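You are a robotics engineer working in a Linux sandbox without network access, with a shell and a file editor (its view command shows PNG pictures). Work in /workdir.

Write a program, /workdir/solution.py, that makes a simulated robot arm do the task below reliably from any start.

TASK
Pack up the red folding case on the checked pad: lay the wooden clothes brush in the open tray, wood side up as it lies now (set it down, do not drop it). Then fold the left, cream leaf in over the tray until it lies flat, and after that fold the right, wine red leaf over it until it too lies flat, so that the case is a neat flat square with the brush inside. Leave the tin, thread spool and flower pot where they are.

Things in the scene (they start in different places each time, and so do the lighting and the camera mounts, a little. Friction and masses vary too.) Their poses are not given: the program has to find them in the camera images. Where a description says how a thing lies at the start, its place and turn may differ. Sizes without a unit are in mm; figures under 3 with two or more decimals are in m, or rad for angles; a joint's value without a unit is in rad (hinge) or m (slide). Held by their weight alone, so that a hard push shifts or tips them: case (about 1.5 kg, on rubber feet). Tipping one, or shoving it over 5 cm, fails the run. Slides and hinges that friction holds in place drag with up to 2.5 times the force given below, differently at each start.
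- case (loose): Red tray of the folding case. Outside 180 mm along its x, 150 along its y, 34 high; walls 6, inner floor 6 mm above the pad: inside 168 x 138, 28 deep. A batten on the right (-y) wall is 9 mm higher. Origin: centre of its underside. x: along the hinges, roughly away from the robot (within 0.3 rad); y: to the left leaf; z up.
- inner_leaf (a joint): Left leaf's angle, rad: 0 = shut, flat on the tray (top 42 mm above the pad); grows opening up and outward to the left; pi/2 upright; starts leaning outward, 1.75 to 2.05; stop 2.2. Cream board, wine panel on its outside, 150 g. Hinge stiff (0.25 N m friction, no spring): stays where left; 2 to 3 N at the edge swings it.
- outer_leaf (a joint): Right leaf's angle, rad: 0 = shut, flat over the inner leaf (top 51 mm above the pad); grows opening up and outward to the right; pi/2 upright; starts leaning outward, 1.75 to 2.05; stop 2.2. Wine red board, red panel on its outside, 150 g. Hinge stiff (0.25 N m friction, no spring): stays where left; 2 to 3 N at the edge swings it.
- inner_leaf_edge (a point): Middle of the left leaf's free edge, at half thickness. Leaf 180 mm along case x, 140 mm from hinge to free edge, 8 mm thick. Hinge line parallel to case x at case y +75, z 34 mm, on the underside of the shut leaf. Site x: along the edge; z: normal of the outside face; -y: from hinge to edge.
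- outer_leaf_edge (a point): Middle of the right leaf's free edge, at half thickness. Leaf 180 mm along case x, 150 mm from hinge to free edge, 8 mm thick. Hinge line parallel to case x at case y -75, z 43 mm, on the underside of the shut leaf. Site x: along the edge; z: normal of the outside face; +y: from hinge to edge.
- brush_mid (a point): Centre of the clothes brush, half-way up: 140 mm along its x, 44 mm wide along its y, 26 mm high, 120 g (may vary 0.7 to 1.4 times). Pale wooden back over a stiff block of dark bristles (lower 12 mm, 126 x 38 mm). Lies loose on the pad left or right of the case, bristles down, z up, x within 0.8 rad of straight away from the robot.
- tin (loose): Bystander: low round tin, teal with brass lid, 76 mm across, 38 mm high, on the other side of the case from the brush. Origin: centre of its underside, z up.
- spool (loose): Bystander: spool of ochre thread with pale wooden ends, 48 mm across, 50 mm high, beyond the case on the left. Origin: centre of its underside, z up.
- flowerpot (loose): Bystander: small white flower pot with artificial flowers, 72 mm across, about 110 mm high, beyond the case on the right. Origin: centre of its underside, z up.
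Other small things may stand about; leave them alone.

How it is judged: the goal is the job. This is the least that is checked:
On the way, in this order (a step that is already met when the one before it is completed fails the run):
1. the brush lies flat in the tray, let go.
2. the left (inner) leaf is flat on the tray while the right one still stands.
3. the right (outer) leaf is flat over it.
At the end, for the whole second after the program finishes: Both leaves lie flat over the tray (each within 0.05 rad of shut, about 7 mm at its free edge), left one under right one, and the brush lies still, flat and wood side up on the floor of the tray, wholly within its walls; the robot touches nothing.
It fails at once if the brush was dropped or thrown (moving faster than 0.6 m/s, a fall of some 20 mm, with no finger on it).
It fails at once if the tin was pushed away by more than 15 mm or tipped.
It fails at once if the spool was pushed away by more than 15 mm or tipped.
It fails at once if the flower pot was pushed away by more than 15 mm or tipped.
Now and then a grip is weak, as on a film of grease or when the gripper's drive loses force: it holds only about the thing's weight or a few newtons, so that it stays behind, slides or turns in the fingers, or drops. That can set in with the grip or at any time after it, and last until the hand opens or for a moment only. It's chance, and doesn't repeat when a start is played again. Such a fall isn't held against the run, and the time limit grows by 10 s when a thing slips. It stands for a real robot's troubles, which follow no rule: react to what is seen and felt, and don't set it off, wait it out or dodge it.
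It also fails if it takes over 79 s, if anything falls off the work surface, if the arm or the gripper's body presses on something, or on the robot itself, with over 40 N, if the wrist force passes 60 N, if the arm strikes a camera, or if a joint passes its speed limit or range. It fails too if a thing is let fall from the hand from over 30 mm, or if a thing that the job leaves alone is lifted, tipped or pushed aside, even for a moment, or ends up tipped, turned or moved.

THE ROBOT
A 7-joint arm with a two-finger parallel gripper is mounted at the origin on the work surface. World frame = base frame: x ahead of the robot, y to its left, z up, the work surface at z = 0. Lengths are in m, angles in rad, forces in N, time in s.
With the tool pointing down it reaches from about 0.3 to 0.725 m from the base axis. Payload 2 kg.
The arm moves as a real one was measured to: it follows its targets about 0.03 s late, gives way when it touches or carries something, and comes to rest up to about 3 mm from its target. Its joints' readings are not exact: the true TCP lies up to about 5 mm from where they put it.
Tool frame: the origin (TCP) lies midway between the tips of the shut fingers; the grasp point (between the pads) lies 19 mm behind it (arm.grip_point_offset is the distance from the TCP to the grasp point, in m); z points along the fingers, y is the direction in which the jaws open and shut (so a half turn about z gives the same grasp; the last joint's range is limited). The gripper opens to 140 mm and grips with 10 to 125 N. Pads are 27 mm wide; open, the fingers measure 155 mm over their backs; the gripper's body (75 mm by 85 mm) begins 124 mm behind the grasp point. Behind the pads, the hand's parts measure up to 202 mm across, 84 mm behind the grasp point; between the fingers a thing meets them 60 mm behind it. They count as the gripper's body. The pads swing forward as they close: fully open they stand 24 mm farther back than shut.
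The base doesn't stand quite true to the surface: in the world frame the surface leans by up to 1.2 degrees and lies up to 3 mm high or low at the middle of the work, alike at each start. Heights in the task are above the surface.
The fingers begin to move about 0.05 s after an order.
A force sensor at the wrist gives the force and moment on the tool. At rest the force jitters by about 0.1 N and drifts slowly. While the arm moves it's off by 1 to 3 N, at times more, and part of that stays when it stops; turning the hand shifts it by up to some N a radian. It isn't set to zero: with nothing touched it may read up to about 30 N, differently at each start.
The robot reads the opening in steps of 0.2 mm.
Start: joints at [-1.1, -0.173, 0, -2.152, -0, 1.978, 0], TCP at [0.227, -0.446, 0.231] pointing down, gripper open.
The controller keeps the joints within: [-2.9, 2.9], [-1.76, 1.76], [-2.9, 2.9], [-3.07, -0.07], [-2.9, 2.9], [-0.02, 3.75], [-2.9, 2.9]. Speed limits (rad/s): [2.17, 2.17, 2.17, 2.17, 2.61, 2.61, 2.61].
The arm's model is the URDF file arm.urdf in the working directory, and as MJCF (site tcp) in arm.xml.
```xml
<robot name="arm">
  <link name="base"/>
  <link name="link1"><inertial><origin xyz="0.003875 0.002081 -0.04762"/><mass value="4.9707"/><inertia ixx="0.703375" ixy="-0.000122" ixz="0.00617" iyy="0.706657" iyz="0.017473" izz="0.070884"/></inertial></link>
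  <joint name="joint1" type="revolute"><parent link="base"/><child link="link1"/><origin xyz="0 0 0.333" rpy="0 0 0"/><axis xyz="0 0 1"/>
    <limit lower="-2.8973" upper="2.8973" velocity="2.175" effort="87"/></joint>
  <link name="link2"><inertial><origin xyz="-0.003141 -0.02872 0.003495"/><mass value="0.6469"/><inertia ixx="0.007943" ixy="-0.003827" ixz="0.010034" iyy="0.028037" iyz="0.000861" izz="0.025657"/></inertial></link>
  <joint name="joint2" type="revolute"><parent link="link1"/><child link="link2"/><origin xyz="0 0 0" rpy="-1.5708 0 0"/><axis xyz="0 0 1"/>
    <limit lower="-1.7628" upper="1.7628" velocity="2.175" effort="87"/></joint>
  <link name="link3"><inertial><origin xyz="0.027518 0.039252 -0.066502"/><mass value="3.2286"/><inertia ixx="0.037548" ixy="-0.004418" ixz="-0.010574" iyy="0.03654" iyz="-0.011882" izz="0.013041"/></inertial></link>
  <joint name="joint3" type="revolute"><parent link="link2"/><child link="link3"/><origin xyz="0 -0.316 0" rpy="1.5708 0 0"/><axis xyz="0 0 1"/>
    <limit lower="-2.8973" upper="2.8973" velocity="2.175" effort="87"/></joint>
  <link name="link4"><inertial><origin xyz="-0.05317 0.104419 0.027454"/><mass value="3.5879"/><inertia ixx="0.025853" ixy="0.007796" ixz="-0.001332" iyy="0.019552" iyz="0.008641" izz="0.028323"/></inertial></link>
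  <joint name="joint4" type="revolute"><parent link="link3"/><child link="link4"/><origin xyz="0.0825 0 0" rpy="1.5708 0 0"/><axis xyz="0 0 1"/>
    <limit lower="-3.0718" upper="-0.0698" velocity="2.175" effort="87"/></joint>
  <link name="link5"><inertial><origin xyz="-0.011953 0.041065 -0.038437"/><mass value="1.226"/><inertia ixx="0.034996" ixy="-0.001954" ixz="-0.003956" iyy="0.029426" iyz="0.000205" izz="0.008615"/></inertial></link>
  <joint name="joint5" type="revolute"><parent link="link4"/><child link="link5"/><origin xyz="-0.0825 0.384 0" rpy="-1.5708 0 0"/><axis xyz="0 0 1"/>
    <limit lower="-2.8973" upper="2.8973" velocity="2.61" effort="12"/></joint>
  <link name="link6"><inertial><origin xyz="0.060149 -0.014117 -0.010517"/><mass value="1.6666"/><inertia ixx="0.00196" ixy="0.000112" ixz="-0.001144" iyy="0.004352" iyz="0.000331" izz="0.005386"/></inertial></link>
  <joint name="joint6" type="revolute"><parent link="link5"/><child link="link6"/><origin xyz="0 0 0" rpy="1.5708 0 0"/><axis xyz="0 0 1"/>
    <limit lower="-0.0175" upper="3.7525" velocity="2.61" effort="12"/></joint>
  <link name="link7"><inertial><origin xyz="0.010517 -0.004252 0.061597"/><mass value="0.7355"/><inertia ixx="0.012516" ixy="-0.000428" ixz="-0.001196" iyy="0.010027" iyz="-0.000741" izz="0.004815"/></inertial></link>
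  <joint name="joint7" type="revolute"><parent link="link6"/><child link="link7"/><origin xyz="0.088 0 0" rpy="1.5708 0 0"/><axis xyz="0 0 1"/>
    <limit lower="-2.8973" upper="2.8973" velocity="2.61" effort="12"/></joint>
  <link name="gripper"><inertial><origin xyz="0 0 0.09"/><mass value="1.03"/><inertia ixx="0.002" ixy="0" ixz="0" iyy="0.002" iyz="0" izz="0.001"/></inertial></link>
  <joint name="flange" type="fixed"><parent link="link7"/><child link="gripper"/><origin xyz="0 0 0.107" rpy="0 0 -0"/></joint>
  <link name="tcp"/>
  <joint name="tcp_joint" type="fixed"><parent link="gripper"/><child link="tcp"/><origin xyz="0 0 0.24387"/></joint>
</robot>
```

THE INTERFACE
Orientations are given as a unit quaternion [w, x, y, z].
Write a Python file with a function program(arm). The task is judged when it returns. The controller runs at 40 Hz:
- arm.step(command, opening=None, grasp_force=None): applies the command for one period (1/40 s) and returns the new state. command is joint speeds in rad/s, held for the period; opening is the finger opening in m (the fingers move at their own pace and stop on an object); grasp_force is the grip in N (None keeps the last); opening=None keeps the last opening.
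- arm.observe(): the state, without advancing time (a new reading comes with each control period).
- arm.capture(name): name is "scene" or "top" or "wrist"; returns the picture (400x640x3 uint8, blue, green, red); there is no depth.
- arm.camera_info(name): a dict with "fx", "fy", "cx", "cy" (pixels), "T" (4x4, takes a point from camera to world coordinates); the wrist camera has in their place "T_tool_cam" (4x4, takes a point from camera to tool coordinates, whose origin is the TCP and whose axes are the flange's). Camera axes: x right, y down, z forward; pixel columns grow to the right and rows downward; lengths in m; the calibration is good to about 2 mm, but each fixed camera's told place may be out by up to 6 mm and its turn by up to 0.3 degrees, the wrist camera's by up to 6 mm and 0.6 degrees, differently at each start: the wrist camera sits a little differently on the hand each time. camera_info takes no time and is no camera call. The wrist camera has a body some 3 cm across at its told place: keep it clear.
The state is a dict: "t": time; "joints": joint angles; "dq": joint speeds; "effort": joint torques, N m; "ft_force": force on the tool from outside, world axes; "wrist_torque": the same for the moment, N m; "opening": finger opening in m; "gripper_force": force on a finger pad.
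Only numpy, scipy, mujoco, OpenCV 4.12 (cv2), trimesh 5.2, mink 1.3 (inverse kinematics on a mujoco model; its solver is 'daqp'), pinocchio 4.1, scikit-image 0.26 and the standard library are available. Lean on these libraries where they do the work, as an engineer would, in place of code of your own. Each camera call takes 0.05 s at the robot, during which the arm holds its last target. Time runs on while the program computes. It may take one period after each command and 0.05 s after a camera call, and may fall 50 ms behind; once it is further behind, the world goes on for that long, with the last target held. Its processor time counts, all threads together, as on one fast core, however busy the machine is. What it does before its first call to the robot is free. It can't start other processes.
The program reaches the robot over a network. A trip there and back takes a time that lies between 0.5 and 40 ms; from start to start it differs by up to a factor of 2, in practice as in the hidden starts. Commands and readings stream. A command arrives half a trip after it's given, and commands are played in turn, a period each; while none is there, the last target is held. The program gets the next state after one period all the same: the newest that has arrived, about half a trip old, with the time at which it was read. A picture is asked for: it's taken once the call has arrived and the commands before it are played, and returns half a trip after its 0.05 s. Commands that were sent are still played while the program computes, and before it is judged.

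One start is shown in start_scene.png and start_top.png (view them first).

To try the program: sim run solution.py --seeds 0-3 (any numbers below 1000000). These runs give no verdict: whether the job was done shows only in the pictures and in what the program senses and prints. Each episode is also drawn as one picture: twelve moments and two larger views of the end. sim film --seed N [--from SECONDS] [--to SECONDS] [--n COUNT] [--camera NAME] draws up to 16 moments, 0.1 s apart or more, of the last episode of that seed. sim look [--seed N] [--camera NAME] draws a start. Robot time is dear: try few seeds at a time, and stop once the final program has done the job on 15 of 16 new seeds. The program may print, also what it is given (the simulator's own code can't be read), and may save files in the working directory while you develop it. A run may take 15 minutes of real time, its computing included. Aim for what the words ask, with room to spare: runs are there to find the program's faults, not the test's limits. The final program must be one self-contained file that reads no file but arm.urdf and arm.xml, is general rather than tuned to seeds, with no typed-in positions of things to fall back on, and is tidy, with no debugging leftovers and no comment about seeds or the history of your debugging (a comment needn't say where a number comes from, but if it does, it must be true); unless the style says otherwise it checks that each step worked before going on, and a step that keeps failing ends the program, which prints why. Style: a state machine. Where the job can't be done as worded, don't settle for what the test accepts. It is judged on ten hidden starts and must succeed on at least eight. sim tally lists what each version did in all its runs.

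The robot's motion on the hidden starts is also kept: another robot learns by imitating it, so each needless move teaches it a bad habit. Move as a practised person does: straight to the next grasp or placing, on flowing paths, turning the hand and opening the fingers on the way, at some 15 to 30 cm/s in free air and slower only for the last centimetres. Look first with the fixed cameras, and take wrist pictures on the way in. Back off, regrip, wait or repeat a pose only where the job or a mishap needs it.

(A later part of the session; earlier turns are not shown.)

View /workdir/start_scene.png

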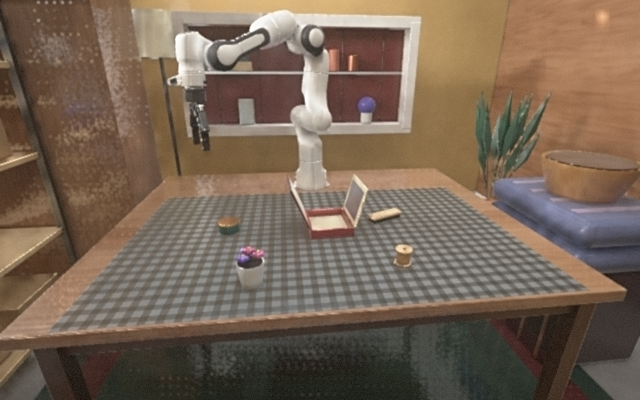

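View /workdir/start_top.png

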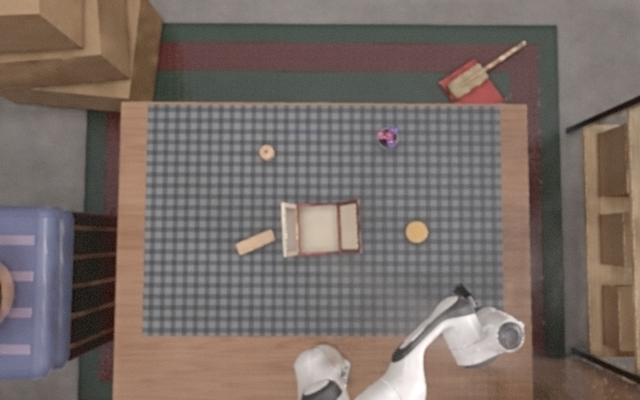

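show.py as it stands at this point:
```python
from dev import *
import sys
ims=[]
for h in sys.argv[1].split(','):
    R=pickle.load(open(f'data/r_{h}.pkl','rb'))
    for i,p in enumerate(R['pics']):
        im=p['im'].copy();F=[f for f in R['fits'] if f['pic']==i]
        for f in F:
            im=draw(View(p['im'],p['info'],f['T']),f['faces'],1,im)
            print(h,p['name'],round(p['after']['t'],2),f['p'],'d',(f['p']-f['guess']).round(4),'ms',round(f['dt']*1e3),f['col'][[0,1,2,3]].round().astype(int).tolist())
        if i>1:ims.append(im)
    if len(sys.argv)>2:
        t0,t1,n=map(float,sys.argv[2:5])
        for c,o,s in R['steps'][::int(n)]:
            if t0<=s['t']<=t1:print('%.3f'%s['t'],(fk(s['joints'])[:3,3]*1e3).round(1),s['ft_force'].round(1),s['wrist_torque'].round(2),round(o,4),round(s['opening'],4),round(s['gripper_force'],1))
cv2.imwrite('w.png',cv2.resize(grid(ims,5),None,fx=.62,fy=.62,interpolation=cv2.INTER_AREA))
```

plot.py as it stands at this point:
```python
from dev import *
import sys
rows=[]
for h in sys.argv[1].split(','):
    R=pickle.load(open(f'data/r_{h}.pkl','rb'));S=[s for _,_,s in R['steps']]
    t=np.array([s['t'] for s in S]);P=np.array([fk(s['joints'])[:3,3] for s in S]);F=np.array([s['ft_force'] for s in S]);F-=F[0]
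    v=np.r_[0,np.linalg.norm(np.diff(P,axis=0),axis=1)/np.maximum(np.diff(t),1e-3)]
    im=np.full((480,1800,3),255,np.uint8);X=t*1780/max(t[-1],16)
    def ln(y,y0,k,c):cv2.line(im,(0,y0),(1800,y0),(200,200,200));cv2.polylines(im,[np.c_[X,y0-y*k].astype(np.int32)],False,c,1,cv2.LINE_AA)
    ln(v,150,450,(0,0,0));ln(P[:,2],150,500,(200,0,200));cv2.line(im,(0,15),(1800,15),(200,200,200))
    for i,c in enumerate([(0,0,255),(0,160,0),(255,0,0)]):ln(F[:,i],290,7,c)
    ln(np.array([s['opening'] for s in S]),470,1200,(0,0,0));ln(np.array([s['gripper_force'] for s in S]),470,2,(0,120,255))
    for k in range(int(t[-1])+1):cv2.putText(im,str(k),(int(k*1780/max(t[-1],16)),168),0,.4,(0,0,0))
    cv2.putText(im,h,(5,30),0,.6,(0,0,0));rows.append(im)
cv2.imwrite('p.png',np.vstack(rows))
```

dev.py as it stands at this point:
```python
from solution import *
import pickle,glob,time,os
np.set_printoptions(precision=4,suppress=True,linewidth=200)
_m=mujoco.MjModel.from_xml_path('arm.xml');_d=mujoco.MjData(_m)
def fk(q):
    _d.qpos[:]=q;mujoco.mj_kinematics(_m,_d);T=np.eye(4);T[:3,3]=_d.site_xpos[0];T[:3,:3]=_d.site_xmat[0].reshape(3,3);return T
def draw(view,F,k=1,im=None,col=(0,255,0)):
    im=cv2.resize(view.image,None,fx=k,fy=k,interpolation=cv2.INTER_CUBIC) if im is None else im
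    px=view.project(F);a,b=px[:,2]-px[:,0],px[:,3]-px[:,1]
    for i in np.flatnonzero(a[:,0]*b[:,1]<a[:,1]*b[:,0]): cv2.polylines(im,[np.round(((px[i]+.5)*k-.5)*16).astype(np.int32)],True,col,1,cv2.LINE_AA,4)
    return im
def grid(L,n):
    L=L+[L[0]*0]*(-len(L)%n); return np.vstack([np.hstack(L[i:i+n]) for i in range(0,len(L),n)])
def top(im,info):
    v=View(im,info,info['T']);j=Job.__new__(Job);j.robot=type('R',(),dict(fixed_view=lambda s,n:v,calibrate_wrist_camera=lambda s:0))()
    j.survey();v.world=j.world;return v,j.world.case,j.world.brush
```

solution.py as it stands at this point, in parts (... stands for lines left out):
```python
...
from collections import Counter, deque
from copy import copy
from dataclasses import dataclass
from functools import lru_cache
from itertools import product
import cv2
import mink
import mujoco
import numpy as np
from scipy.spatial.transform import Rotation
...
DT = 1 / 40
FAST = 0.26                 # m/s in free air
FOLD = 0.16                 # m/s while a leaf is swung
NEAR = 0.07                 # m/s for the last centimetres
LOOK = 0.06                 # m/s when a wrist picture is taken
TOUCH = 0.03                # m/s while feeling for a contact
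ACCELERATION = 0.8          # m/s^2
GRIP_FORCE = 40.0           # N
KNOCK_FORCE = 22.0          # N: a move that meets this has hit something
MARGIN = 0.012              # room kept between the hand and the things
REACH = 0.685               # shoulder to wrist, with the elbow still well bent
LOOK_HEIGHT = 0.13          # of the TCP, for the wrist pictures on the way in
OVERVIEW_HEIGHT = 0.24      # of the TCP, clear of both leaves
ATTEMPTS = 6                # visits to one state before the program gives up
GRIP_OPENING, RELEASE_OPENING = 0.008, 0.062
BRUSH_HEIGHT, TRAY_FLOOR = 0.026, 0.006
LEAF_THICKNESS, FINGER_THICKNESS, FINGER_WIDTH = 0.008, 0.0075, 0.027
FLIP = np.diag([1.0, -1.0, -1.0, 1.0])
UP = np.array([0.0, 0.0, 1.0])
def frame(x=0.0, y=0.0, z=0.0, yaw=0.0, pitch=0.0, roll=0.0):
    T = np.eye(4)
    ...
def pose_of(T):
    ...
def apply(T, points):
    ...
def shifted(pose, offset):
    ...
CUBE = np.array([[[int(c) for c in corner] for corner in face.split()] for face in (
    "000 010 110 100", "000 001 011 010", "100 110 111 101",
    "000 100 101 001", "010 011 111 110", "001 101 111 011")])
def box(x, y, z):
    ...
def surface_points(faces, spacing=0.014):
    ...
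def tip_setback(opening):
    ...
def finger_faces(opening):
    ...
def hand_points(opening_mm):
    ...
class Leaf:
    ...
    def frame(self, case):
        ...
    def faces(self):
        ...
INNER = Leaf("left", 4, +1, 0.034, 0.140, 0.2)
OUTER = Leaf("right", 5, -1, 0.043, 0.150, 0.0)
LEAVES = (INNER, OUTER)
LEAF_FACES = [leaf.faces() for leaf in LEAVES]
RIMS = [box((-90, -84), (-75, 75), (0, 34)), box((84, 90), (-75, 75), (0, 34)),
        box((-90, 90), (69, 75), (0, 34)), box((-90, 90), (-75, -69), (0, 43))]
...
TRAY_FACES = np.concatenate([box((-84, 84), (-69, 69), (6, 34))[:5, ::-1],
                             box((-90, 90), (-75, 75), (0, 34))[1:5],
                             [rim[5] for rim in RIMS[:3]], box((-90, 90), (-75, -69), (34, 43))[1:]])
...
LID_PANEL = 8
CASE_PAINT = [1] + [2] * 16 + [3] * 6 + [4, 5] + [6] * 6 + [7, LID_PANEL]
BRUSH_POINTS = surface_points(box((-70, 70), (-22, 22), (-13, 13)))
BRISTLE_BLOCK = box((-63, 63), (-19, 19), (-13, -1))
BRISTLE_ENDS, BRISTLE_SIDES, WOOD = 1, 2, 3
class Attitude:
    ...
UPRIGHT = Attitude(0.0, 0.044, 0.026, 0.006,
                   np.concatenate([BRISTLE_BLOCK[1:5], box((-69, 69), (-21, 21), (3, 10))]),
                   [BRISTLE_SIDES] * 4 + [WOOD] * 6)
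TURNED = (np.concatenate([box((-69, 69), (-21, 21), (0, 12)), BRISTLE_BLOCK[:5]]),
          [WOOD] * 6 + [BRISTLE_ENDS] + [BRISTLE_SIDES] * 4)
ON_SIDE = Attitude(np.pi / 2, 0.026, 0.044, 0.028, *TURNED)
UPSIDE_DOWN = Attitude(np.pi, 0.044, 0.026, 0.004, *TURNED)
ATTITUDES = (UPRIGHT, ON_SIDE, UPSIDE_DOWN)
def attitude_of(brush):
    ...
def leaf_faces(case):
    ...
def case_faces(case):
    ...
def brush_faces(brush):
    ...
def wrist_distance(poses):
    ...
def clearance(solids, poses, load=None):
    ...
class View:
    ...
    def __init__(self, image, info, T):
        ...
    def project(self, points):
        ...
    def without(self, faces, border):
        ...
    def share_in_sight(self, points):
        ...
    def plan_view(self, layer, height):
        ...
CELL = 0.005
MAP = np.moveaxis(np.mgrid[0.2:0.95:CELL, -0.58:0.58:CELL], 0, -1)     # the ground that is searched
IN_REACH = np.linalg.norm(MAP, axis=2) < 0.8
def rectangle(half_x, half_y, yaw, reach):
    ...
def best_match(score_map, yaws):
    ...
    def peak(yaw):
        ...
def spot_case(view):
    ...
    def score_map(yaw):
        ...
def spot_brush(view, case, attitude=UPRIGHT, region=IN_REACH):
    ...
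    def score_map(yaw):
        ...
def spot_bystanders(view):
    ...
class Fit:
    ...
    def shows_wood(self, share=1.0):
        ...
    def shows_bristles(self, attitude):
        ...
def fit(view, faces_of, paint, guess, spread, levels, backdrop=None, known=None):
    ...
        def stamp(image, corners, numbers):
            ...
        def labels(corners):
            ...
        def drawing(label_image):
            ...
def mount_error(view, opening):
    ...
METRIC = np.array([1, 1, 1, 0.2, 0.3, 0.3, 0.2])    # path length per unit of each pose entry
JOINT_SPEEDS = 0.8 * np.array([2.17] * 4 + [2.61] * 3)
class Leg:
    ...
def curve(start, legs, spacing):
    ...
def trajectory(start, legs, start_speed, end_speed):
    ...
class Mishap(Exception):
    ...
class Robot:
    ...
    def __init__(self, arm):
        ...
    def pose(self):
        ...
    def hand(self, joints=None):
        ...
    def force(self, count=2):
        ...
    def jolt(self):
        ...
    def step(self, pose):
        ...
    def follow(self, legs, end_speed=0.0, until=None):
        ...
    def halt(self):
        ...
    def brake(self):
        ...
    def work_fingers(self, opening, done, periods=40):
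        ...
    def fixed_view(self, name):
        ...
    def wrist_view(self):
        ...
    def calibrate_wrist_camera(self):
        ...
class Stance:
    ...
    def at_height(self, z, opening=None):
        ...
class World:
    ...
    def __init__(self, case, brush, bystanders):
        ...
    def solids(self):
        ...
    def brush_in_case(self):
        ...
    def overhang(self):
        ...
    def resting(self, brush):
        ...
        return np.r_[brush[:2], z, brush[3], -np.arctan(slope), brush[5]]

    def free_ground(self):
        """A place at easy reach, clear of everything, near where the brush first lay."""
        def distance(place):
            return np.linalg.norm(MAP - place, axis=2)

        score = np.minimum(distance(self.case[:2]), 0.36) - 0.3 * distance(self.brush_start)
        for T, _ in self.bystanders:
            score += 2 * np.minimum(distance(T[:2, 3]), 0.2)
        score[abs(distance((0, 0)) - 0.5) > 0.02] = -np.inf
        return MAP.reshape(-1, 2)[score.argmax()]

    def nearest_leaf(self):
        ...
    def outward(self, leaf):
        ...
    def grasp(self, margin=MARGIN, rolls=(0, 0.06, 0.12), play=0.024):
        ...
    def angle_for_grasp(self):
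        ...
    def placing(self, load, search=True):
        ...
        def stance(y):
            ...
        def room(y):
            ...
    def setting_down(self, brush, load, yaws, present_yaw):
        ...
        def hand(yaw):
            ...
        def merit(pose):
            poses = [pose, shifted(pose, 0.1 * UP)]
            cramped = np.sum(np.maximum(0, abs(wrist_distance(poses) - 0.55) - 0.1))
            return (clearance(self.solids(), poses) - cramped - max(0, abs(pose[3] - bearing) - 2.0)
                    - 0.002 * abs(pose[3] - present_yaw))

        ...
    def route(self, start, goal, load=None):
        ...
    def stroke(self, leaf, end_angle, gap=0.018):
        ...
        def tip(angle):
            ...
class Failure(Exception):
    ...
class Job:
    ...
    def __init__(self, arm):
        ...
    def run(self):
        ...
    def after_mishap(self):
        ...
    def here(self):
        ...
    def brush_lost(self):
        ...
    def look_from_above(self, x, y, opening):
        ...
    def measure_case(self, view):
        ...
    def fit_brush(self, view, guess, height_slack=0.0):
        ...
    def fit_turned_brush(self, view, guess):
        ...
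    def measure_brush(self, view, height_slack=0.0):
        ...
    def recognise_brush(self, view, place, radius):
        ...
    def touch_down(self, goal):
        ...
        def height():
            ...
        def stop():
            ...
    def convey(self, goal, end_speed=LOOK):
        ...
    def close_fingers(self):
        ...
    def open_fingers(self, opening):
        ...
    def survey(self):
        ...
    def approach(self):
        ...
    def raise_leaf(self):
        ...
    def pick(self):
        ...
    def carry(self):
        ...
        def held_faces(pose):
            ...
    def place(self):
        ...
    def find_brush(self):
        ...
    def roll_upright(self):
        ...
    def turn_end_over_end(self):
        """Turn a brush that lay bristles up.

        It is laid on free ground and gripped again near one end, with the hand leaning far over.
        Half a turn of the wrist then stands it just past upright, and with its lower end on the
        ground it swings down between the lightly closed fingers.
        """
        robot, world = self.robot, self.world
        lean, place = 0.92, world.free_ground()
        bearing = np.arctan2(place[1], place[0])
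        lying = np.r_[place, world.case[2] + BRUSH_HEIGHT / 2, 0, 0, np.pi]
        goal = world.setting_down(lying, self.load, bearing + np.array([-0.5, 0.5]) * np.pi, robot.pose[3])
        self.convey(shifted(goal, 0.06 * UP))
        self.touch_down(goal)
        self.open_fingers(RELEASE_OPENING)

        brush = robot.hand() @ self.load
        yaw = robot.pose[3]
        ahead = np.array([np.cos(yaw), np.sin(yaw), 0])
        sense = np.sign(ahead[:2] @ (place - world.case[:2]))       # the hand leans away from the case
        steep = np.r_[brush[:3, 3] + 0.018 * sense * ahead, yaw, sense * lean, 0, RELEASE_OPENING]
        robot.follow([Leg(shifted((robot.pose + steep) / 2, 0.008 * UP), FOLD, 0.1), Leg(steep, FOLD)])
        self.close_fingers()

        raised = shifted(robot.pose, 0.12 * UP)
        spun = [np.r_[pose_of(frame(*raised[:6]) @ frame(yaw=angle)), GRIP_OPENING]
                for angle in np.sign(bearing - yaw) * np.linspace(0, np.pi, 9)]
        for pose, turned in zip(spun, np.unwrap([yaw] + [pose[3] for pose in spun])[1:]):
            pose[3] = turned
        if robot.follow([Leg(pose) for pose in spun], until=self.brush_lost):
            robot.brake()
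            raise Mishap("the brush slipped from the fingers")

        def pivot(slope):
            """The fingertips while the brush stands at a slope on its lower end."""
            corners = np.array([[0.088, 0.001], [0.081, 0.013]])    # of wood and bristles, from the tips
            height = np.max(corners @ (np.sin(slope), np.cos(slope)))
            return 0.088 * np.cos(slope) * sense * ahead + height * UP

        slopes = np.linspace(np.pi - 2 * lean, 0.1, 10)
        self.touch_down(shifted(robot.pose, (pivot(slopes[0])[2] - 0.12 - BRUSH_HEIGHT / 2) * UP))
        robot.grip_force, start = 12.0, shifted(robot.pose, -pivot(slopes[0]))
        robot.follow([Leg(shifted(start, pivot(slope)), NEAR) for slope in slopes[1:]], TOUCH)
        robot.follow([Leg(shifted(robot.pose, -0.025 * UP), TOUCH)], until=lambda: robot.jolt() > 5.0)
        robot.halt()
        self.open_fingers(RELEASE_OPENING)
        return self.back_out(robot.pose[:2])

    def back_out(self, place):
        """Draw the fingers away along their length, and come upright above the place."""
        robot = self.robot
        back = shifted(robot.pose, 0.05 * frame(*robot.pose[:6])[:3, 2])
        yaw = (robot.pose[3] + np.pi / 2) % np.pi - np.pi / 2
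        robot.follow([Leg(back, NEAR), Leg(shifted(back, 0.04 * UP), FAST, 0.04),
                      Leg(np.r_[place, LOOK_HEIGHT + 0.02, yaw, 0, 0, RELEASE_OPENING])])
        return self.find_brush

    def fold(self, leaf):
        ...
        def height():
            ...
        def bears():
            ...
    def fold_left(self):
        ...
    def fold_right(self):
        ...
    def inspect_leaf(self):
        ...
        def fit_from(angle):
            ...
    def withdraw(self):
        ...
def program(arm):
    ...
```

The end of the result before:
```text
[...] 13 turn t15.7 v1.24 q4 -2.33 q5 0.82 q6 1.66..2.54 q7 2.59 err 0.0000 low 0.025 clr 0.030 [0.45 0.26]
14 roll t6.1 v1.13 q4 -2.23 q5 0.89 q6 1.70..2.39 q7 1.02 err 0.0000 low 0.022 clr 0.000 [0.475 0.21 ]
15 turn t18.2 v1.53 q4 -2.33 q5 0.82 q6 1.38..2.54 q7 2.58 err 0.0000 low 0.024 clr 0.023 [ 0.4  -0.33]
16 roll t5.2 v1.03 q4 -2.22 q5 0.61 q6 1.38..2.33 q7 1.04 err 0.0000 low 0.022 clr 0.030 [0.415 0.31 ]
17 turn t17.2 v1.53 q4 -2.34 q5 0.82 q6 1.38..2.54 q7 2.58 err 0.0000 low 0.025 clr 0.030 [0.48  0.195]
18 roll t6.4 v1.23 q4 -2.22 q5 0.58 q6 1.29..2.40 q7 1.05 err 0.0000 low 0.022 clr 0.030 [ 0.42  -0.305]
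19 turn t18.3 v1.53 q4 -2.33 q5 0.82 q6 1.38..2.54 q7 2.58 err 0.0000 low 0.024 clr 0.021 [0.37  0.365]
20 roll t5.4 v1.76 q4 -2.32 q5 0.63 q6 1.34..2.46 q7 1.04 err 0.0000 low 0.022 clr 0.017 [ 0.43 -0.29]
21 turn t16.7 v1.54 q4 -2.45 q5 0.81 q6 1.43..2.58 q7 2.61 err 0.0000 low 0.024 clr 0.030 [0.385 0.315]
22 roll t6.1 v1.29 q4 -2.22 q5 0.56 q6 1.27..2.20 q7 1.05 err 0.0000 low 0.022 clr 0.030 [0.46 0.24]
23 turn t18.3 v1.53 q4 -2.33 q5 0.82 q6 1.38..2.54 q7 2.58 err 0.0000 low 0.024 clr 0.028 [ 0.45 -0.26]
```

```bash
cd /workdir; python - <<'E'
s=open('solution.py').read()
def rep(a,b):
    global s
    assert s.count(a)==1,(s.count(a),a); s=s.replace(a,b)
rep("distance(self.case[:2]), 0.36)","distance(self.case[:2]), 0.44)")
rep("poses = [pose, shifted(pose, 0.1 * UP)]","poses = [pose, shifted(pose, 0.1 * UP), shifted(pose, 0.07 * frame(*pose[:6])[:3, 2])]")
open('solution.py','w').write(s)
E
OMP_NUM_THREADS=1 python t11.py | awk '{print $2,$3,$4,$(NF-4),$(NF-3),$(NF-2),$(NF-1),$NF}' | sort -k1,1 | head -12
cat > pretend_tail.py <<'E'

_pick=Job.pick; N=[0]
def pick(self):
    N[0]+=1
    if N[0]==1: self.world.brush[5]=np.pi
    return _pick(self)
Job.pick=pick
E
cat solution.py rec_tail.py pretend_tail.py > runf.py; sim run runf.py --seeds 2 | tee last.txt; H=$(grep " rec " last.txt | awk '{print $2}'); python show.py $H >show.txt; python plot.py $H
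```

View /workdir/w.png

View /workdir/p.png

```text
roll t5.4 v0.90 0.022 clr 0.030 [0.36 0.37]
roll t5.4 v0.93 clr 0.030 [ 0.31 -0.415]
roll t5.5 v0.99 clr 0.030 [0.415 0.31 ]
roll t5.5 v1.59 0.030 [ 0.375 -0.36 ]
roll t5.6 v1.70 clr 0.011 [ 0.385 -0.345]
roll t5.8 v1.01 clr 0.030 [ 0.375 -0.355]
roll t6.4 v0.96 0.022 clr 0.030 [0.31 0.415]
roll t6.4 v1.00 0.022 clr 0.030 [0.415 0.305]
roll t6.5 v0.90 0.022 clr 0.030 [0.43 0.285]
roll t6.5 v0.96 0.022 clr 0.030 [0.405 0.325]
roll t6.5 v1.01 0.022 clr 0.030 [0.33 0.395]
roll t6.6 v0.94 clr 0.030 [ 0.385 -0.345]
seed 2: ran (53.75 s, 2.02 s of it while the program computed)
  peaks (forces smoothed over 0.04 s; joint_speed as a share of its limit): {'wrist_N': 15.48, 'joint_speed': 0.5}
  printed:
      0.0 approach tilt [0. 0.] z 1.1
      3.5 turn_end_over_end [1.93 1.97]
    14.5 s, turn_end_over_end: the brush did not come to rest where it should.
      14.5 find_brush in case [-0.042 -0.523  0.013  1.013  0.     3.142]
      18.2 approach tilt [0. 0.] z 1.1
      21.4 turn_end_over_end [1.93 1.97]
    32.1 s, turn_end_over_end: the brush did not come to rest where it should.
      32.1 find_brush in case [-0.037 -0.518  0.013  1.044  0.     0.   ]
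      35.9 approach tilt [0. 0.] z 1.1
      39.1 carry load [0.002 0.    0.007 0.    0.    0.   ]
      42.4 place in case [ 0.     0.001  0.019 -0.004  0.     0.   ] overhang -0.014 touch -1.6
      43.6 fold_left seat 2.0 pitch 0.00
      47.5 fold_right seat 2.0 pitch 0.00
    The brush is packed and the case is shut.
    rec ce3080
seed 2 drawn, picture: /workdir/pics/film_29_2.png
1 run
```

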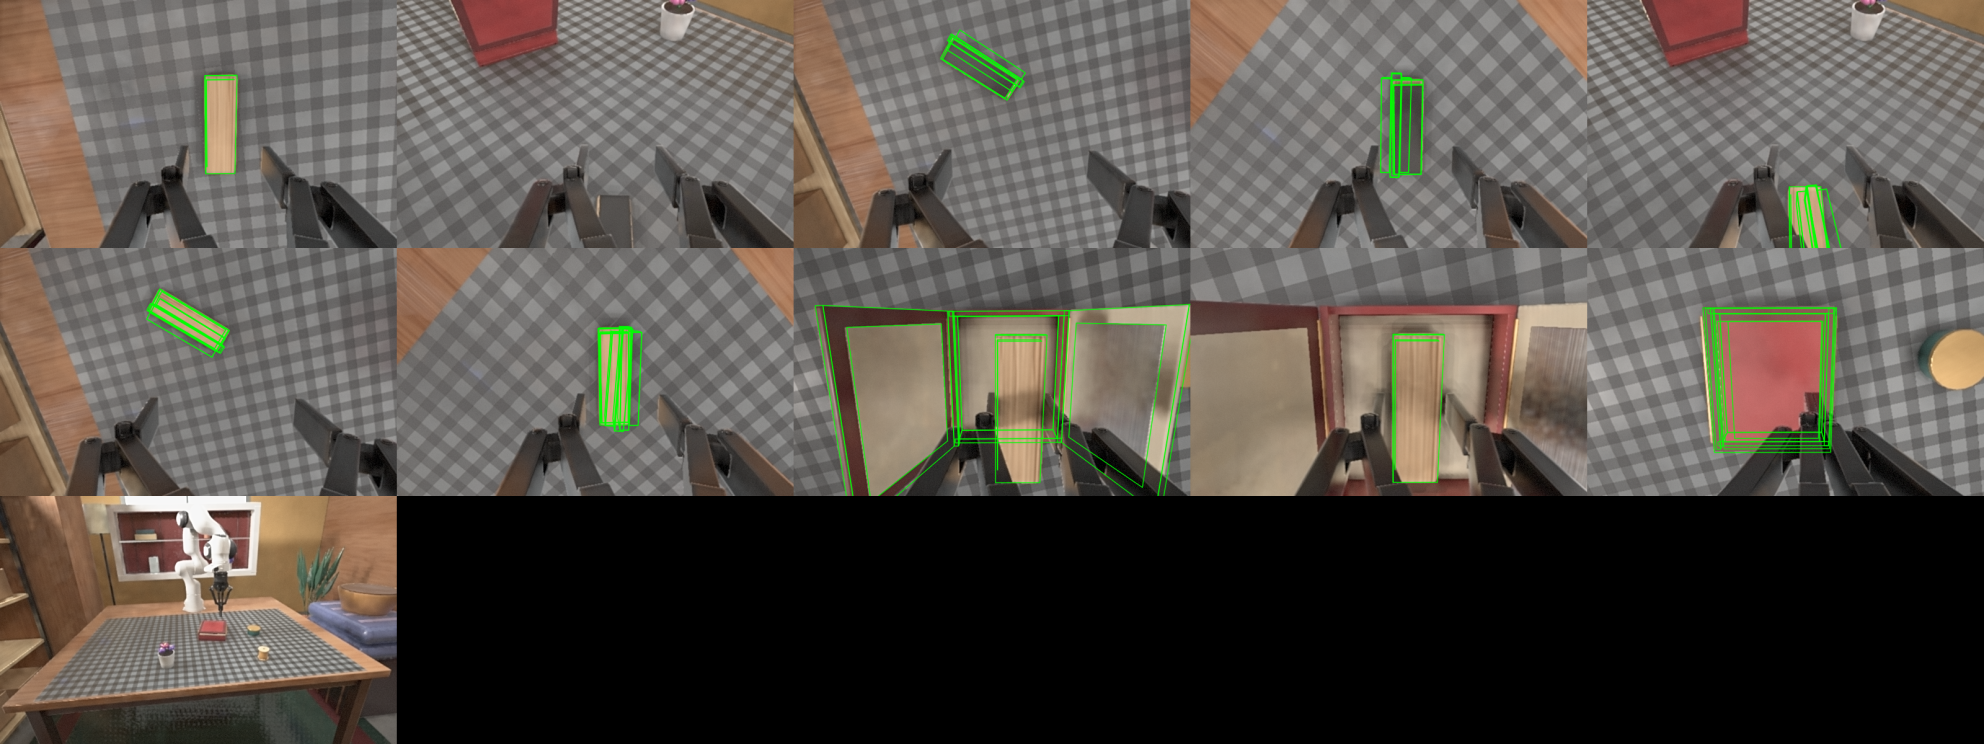

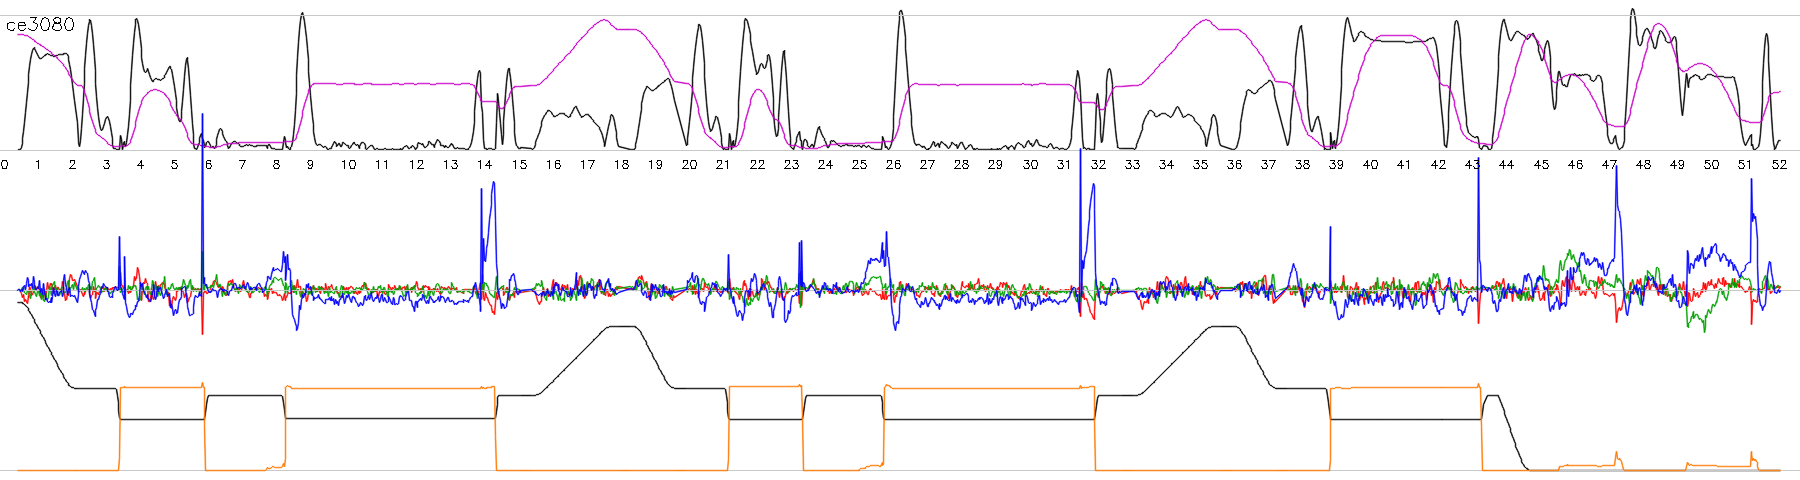

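```bash
cd /workdir; python show.py ce3080 23.2 23.5 4 | tail -3;  python show.py ce3080 25.0 25.9 6 | tail -6; python show.py ce3080 31.3 31.9 3 | tail -8; python - <<'E'
s=open('solution.py').read()
def rep(a,b):
    global s
    assert s.count(a)==1,(s.count(a),a); s=s.replace(a,b)
def between(a,b,new):
    global s
    i=s.index(a);j=s.index(b,i) if b else len(s);s=s[:i]+new+s[j:]
rep("steep = np.r_[brush[:3, 3] + 0.018 * sense * ahead,","steep = np.r_[brush[:3, 3] + 0.018 * sense * ahead + 0.003 * UP,")
rep("[Leg(pose) for pose in spun]","[Leg(pose, FAST, 0.1) for pose in spun]")
between("        def pivot(slope):","    def back_out",'''        slopes, ground = np.linspace(np.pi - 2 * lean, 0.15, 10), brush[2, 3] - BRUSH_HEIGHT / 2
        self.touch_down(np.r_[robot.pose[:2], ground + 0.096, robot.pose[3:]])
        length = (robot.hand()[2, 3] - ground) / np.sin(slopes[0])      # from the tips to the lower end

        def swung(slope):
            """The hand's offset from the brush's lower end; the last of the way it rests on its bristles."""
            height = max(length * np.sin(slope), (length - 0.007) * np.sin(slope) + 0.013 * np.cos(slope))
            return length * np.cos(slope) * sense * ahead + height * UP

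        robot.grip_force, foot = 12.0, shifted(robot.pose, -swung(slopes[0]))
        robot.follow([Leg(shifted(foot, swung(slope)), NEAR) for slope in slopes[1:]], TOUCH)
        robot.follow([Leg(shifted(robot.pose, -0.025 * UP), TOUCH)], until=lambda: robot.jolt() > 5.0)
        robot.halt()
        self.open_fingers(RELEASE_OPENING)
        return self.back_out(robot.pose[:2])

''')
open('solution.py','w').write(s)
E
cat solution.py rec_tail.py pretend_tail.py > runf.py; sim run runf.py --seeds 3 | tee last.txt; H=$(grep " rec " last.txt | awk '{print $2}'); python show.py $H >show.txt; python plot.py $H
```

View /workdir/p.png

```text
23.242 [ 375.6 -361.1    9.5] [-0.1 -1.7 -7.2] [-0.1  -0.02 -0.01] 0.008 0.0417 41.7
23.342 [ 375.4 -360.8    9.2] [-0.2 -1.4 -6.7] [-0.05  0.03 -0.02] 0.008 0.0417 41.7
23.442 [ 375.  -360.5    6.4] [-0.3 -1.4 -6.6] [-0.03  0.05 -0.03] 0.008 0.0417 41.7
25.092 [ 365.2 -370.4   13.5] [-0.6 -2.  -6.3] [-0.94  0.91  0.02] 0.062 0.0619 0.0
25.242 [ 364.2 -371.4   13.1] [ 0.2 -1.7 -6. ] [-1.03  0.99  0.01] 0.062 0.0619 0.0
25.392 [ 363.7 -371.9   14. ] [-0.3 -0.9 -4.4] [-0.66  0.71  0.  ] 0.062 0.0619 0.8
25.542 [ 363.2 -372.5   14.8] [-0.2 -0.3 -2.3] [-0.07  0.23  0.11] 0.062 0.0619 2.1
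25.692 [ 363.1 -372.7   15.2] [-0.7  0.1 -1.5] [-0.    0.45  0.31] 0.062 0.0619 2.1
25.842 [ 363.1 -372.7   15.3] [-0.9  0.3 -2. ] [-0.08  0.57  0.37] 0.008 0.0619 2.0
31.317 [ 362.5 -374.2  130.8] [-0.3 -2.1 -7.5] [-1.54  1.3   0.04] 0.008 0.0417 40.9
31.392 [ 362.4 -374.1  130.4] [-0.3 -1.7 -7. ] [-1.5   1.27  0.04] 0.008 0.0417 40.9
31.467 [ 362.2 -373.6  128.3] [-0.3 -1.5 -6.3] [-1.39  1.18  0.06] 0.008 0.0417 40.9
31.542 [ 361.7 -373.8  121.8] [-1.2 -2.2 -5.7] [-1.38  1.13  0.04] 0.008 0.0417 40.9
31.617 [ 361.3 -374.4  110.1] [-0.5 -3.2 -6.7] [-1.54  1.28  0.01] 0.008 0.0417 40.9
31.692 [ 361.2 -373.9   97.6] [-0.8 -2.1 -9.3] [-1.69  1.45  0.04] 0.008 0.0417 40.9
31.767 [ 363.6 -373.1   94.7] [-1.3 -2.1 -1.9] [-0.03  0.24  0.28] 0.008 0.0417 41.3
31.842 [ 363.6 -373.3   94.5] [-1.6 -1.1 -1.5] [0.01 0.38 0.42] 0.008 0.0417 41.2
seed 3: ran (41.82 s, 4.32 s of it while the program computed)
  peaks (forces smoothed over 0.04 s; joint_speed as a share of its limit): {'wrist_N': 17.97, 'joint_speed': 0.58}
  printed:
      0.0 approach tilt [0. 0.] z 2.8
      5.4 turn_end_over_end [1.78 1.89]
      22.1 find_brush in case [-0.183  0.457  0.013 -0.649  0.     3.142]
      22.6 approach tilt [0. 0.] z 2.8
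    23.4 s, approach: the brush is not where it was expected.
      23.4 find_brush in case [-0.183  0.456  0.013 -0.664  0.     3.142]
      25.7 approach tilt [0. 0.] z 2.8
    27.1 s, approach: the brush is not where it was expected.
      27.1 find_brush in case [-0.183  0.457  0.013 -0.651  0.     3.142]
      29.3 approach tilt [0. 0.] z 2.8
    30.7 s, approach: the brush is not where it was expected.
      30.7 find_brush in case [-0.183  0.457  0.013 -0.646  0.     3.142]
      32.9 approach tilt [0. 0.] z 2.8
    34.3 s, approach: the brush is not where it was expected.
      34.3 find_brush in case [-0.183  0.456  0.013 -0.659  0.     3.142]
      36.5 approach tilt [0. 0.] z 2.8
    37.9 s, approach: the brush is not where it was expected.
      37.9 find_brush in case [-0.183  0.457  0.013 -0.661  0.     3.142]
    Stopped: the step 'approach' keeps failing.
    rec f20e92
seed 3 drawn, picture: /workdir/pics/film_30_3.png
1 run
```

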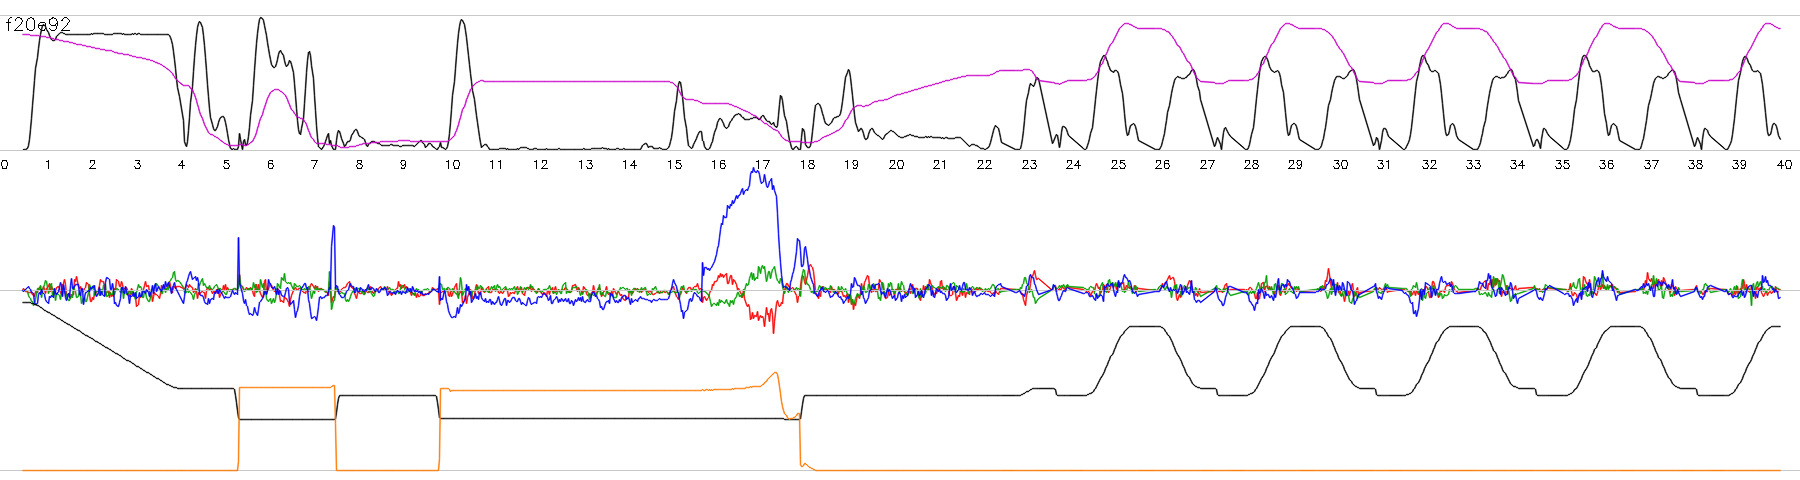

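```bash
cd /workdir; cp data/r_f20e92.pkl data/r_ce3080.pkl keep/; sed -n 4,30p show.txt | cut -c1-230; python - <<'E'
from dev import *
a=pickle.load(open('keep/r_f20e92.pkl','rb'));P=a['pics']
cv2.imwrite('w.png',np.hstack([cv2.resize(P[k]['im'][80:330,260:440],None,fx=3,fy=3,interpolation=cv2.INTER_CUBIC) for k in(3,4,5)]))
E
```

View /workdir/w.png

```text
f20e92 wrist 22.62 [ 0.2399  0.4622  0.0158 -0.5831 -0.      3.1416] d [-0.0051  0.0022  0.      0.0452  0.      0.    ] ms 8 [[1, 2, 33], [4, 4, 30], [2, 3, 16], [22, 36, 36]]
f20e92 wrist 22.62 [ 0.2399  0.4622  0.0158 -0.5831 -0.      3.1416] d [-0.  0.  0.  0.  0.  0.] ms 4 [[2, 2, 32], [3, 5, 30], [15, 22, 18], [26, 39, 43]]
f20e92 wrist 23.45 [ 0.2356  0.4176  0.0158 -0.5979 -0.      3.1416] d [0.0006 0.0026 0.     0.0304 0.     0.    ] ms 8 [[1, 2, 34], [1, 1, 37], [2, 3, 16], [22, 36, 36]]
f20e92 wrist 23.45 [ 0.2356  0.4176  0.0158 -0.5979 -0.      3.1416] d [-0. -0.  0.  0.  0.  0.] ms 4 [[2, 2, 34], [0, 1, 36], [-3, -3, 37], [8, 13, 43]]
f20e92 wrist 24.12 [ 0.2343  0.4173  0.0158 -0.5922 -0.      3.1416] d [-0.0007  0.0023  0.      0.0361  0.      0.    ] ms 8 [[1, 2, 35], [0, 1, 37], [2, 3, 16], [22, 36, 36]]
f20e92 wrist 24.12 [ 0.2343  0.4173  0.0158 -0.5922 -0.      3.1416] d [-0. -0.  0.  0.  0.  0.] ms 4 [[1, 3, 34], [0, 1, 37], [10, 15, 43], [6, 10, 41]]
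f20e92 wrist 25.71 [ 0.2385  0.4463  0.0248 -0.5283 -0.      1.5708] d [-0.0092  0.0059  0.     -0.0571  0.      0.    ] ms 12 [[0, 1, 34], [0, 0, 0], [2, 3, 16], [22, 36, 36]]
f20e92 wrist 25.71 [ 0.2385  0.4463  0.0248 -0.5283 -0.      1.5708] d [-0.  0.  0.  0.  0.  0.] ms 4 [[1, 1, 34], [0, 0, 0], [3, 4, 26], [11, 15, 36]]
f20e92 wrist 25.71 [ 0.2348  0.4355  0.0248  2.5888 -0.      1.5708] d [-0.0074  0.0058  0.     -0.0816  0.      0.    ] ms 12 [[1, 1, 33], [0, 0, 0], [2, 3, 16], [22, 36, 36]]
f20e92 wrist 25.71 [ 0.2348  0.4355  0.0248  2.5888 -0.      1.5708] d [-0. -0.  0.  0.  0.  0.] ms 4 [[0, 1, 33], [0, 0, 0], [-1, 0, 34], [11, 15, 35]]
f20e92 wrist 25.71 [ 0.2403  0.4618  0.0158 -0.5977 -0.      3.1416] d [ 0.0003 -0.0032  0.      0.0306  0.      0.    ] ms 12 [[0, 0, 34], [3, 5, 27], [2, 3, 16], [22, 36, 36]]
f20e92 wrist 25.71 [ 0.2402  0.4618  0.0158 -0.5977 -0.      3.1416] d [-0. -0.  0.  0.  0.  0.] ms 8 [[0, 1, 35], [4, 4, 27], [21, 31, 45], [26, 38, 47]]
f20e92 wrist 27.1 [ 0.236   0.4178  0.0158 -0.5969 -0.      3.1416] d [0.001  0.0028 0.     0.0315 0.     0.    ] ms 12 [[1, 2, 34], [0, 1, 37], [2, 3, 16], [22, 36, 36]]
f20e92 wrist 27.1 [ 0.236   0.4178  0.0158 -0.5969 -0.      3.1416] d [-0. -0.  0.  0.  0.  0.] ms 4 [[1, 2, 34], [0, 1, 36], [24, 37, 54], [4, 8, 40]]
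f20e92 wrist 27.77 [ 0.2348  0.4172  0.0158 -0.5873 -0.      3.1416] d [-0.0002  0.0022  0.      0.041   0.      0.    ] ms 12 [[1, 2, 33], [0, 1, 37], [2, 3, 16], [22, 36, 36]]
f20e92 wrist 27.77 [ 0.2348  0.4172  0.0158 -0.5873 -0.      3.1416] d [-0.  0.  0.  0.  0.  0.] ms 4 [[1, 2, 34], [0, 1, 37], [15, 24, 46], [6, 10, 41]]
f20e92 wrist 29.34 [ 0.2397  0.4459  0.0248 -0.5345 -0.      1.5708] d [-0.008   0.0055  0.     -0.0632  0.      0.    ] ms 12 [[0, 1, 33], [0, 0, 0], [2, 3, 16], [22, 36, 36]]
f20e92 wrist 29.34 [ 0.2397  0.4459  0.0248 -0.5345 -0.      1.5708] d [-0.  0.  0.  0.  0.  0.] ms 8 [[1, 1, 33], [0, 0, 0], [3, 4, 27], [11, 15, 35]]
f20e92 wrist 29.34 [ 0.2359  0.4351  0.0248  2.5904 -0.      1.5708] d [-0.0064  0.0054  0.     -0.08    0.      0.    ] ms 8 [[1, 1, 33], [0, 0, 0], [2, 3, 16], [22, 36, 36]]
f20e92 wrist 29.34 [ 0.2359  0.435   0.0248  2.5904 -0.      1.5708] d [-0. -0.  0.  0.  0.  0.] ms 4 [[0, 1, 33], [0, 0, 0], [0, 0, 33], [11, 15, 35]]
f20e92 wrist 29.34 [ 0.2403  0.4621  0.0158 -0.5843 -0.      3.1416] d [ 0.0003 -0.0029  0.      0.044   0.      0.    ] ms 12 [[0, 0, 34], [3, 5, 27], [2, 3, 16], [22, 36, 36]]
f20e92 wrist 29.34 [ 0.2403  0.462   0.0158 -0.5843 -0.      3.1416] d [-0. -0.  0.  0.  0.  0.] ms 4 [[0, 1, 34], [4, 4, 27], [21, 31, 44], [26, 38, 47]]
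f20e92 wrist 30.69 [ 0.2364  0.4171  0.0158 -0.5841 -0.      3.1416] d [0.0014 0.0021 0.     0.0443 0.     0.    ] ms 12 [[2, 1, 34], [1, 1, 37], [2, 3, 16], [22, 36, 36]]
f20e92 wrist 30.69 [ 0.2364  0.4171  0.0158 -0.5841 -0.      3.1416] d [-0. -0.  0.  0.  0.  0.] ms 4 [[1, 2, 34], [0, 1, 36], [21, 32, 54], [4, 7, 42]]
f20e92 wrist 31.34 [ 0.2354  0.4166  0.0158 -0.5882 -0.      3.1416] d [0.0004 0.0016 0.     0.0401 0.     0.    ] ms 12 [[1, 1, 35], [1, 0, 37], [2, 3, 16], [22, 36, 36]]
f20e92 wrist 31.34 [ 0.2354  0.4166  0.0158 -0.5882 -0.      3.1416] d [-0. -0.  0.  0.  0.  0.] ms 4 [[2, 2, 34], [0, 1, 36], [18, 27, 47], [5, 8, 42]]
f20e92 wrist 32.91 [ 0.2397  0.4461  0.0248 -0.5323 -0.      1.5708] d [-0.0081  0.0057  0.     -0.0611  0.      0.    ] ms 12 [[0, 0, 34], [0, 0, 0], [2, 3, 16], [22, 36, 36]]
```

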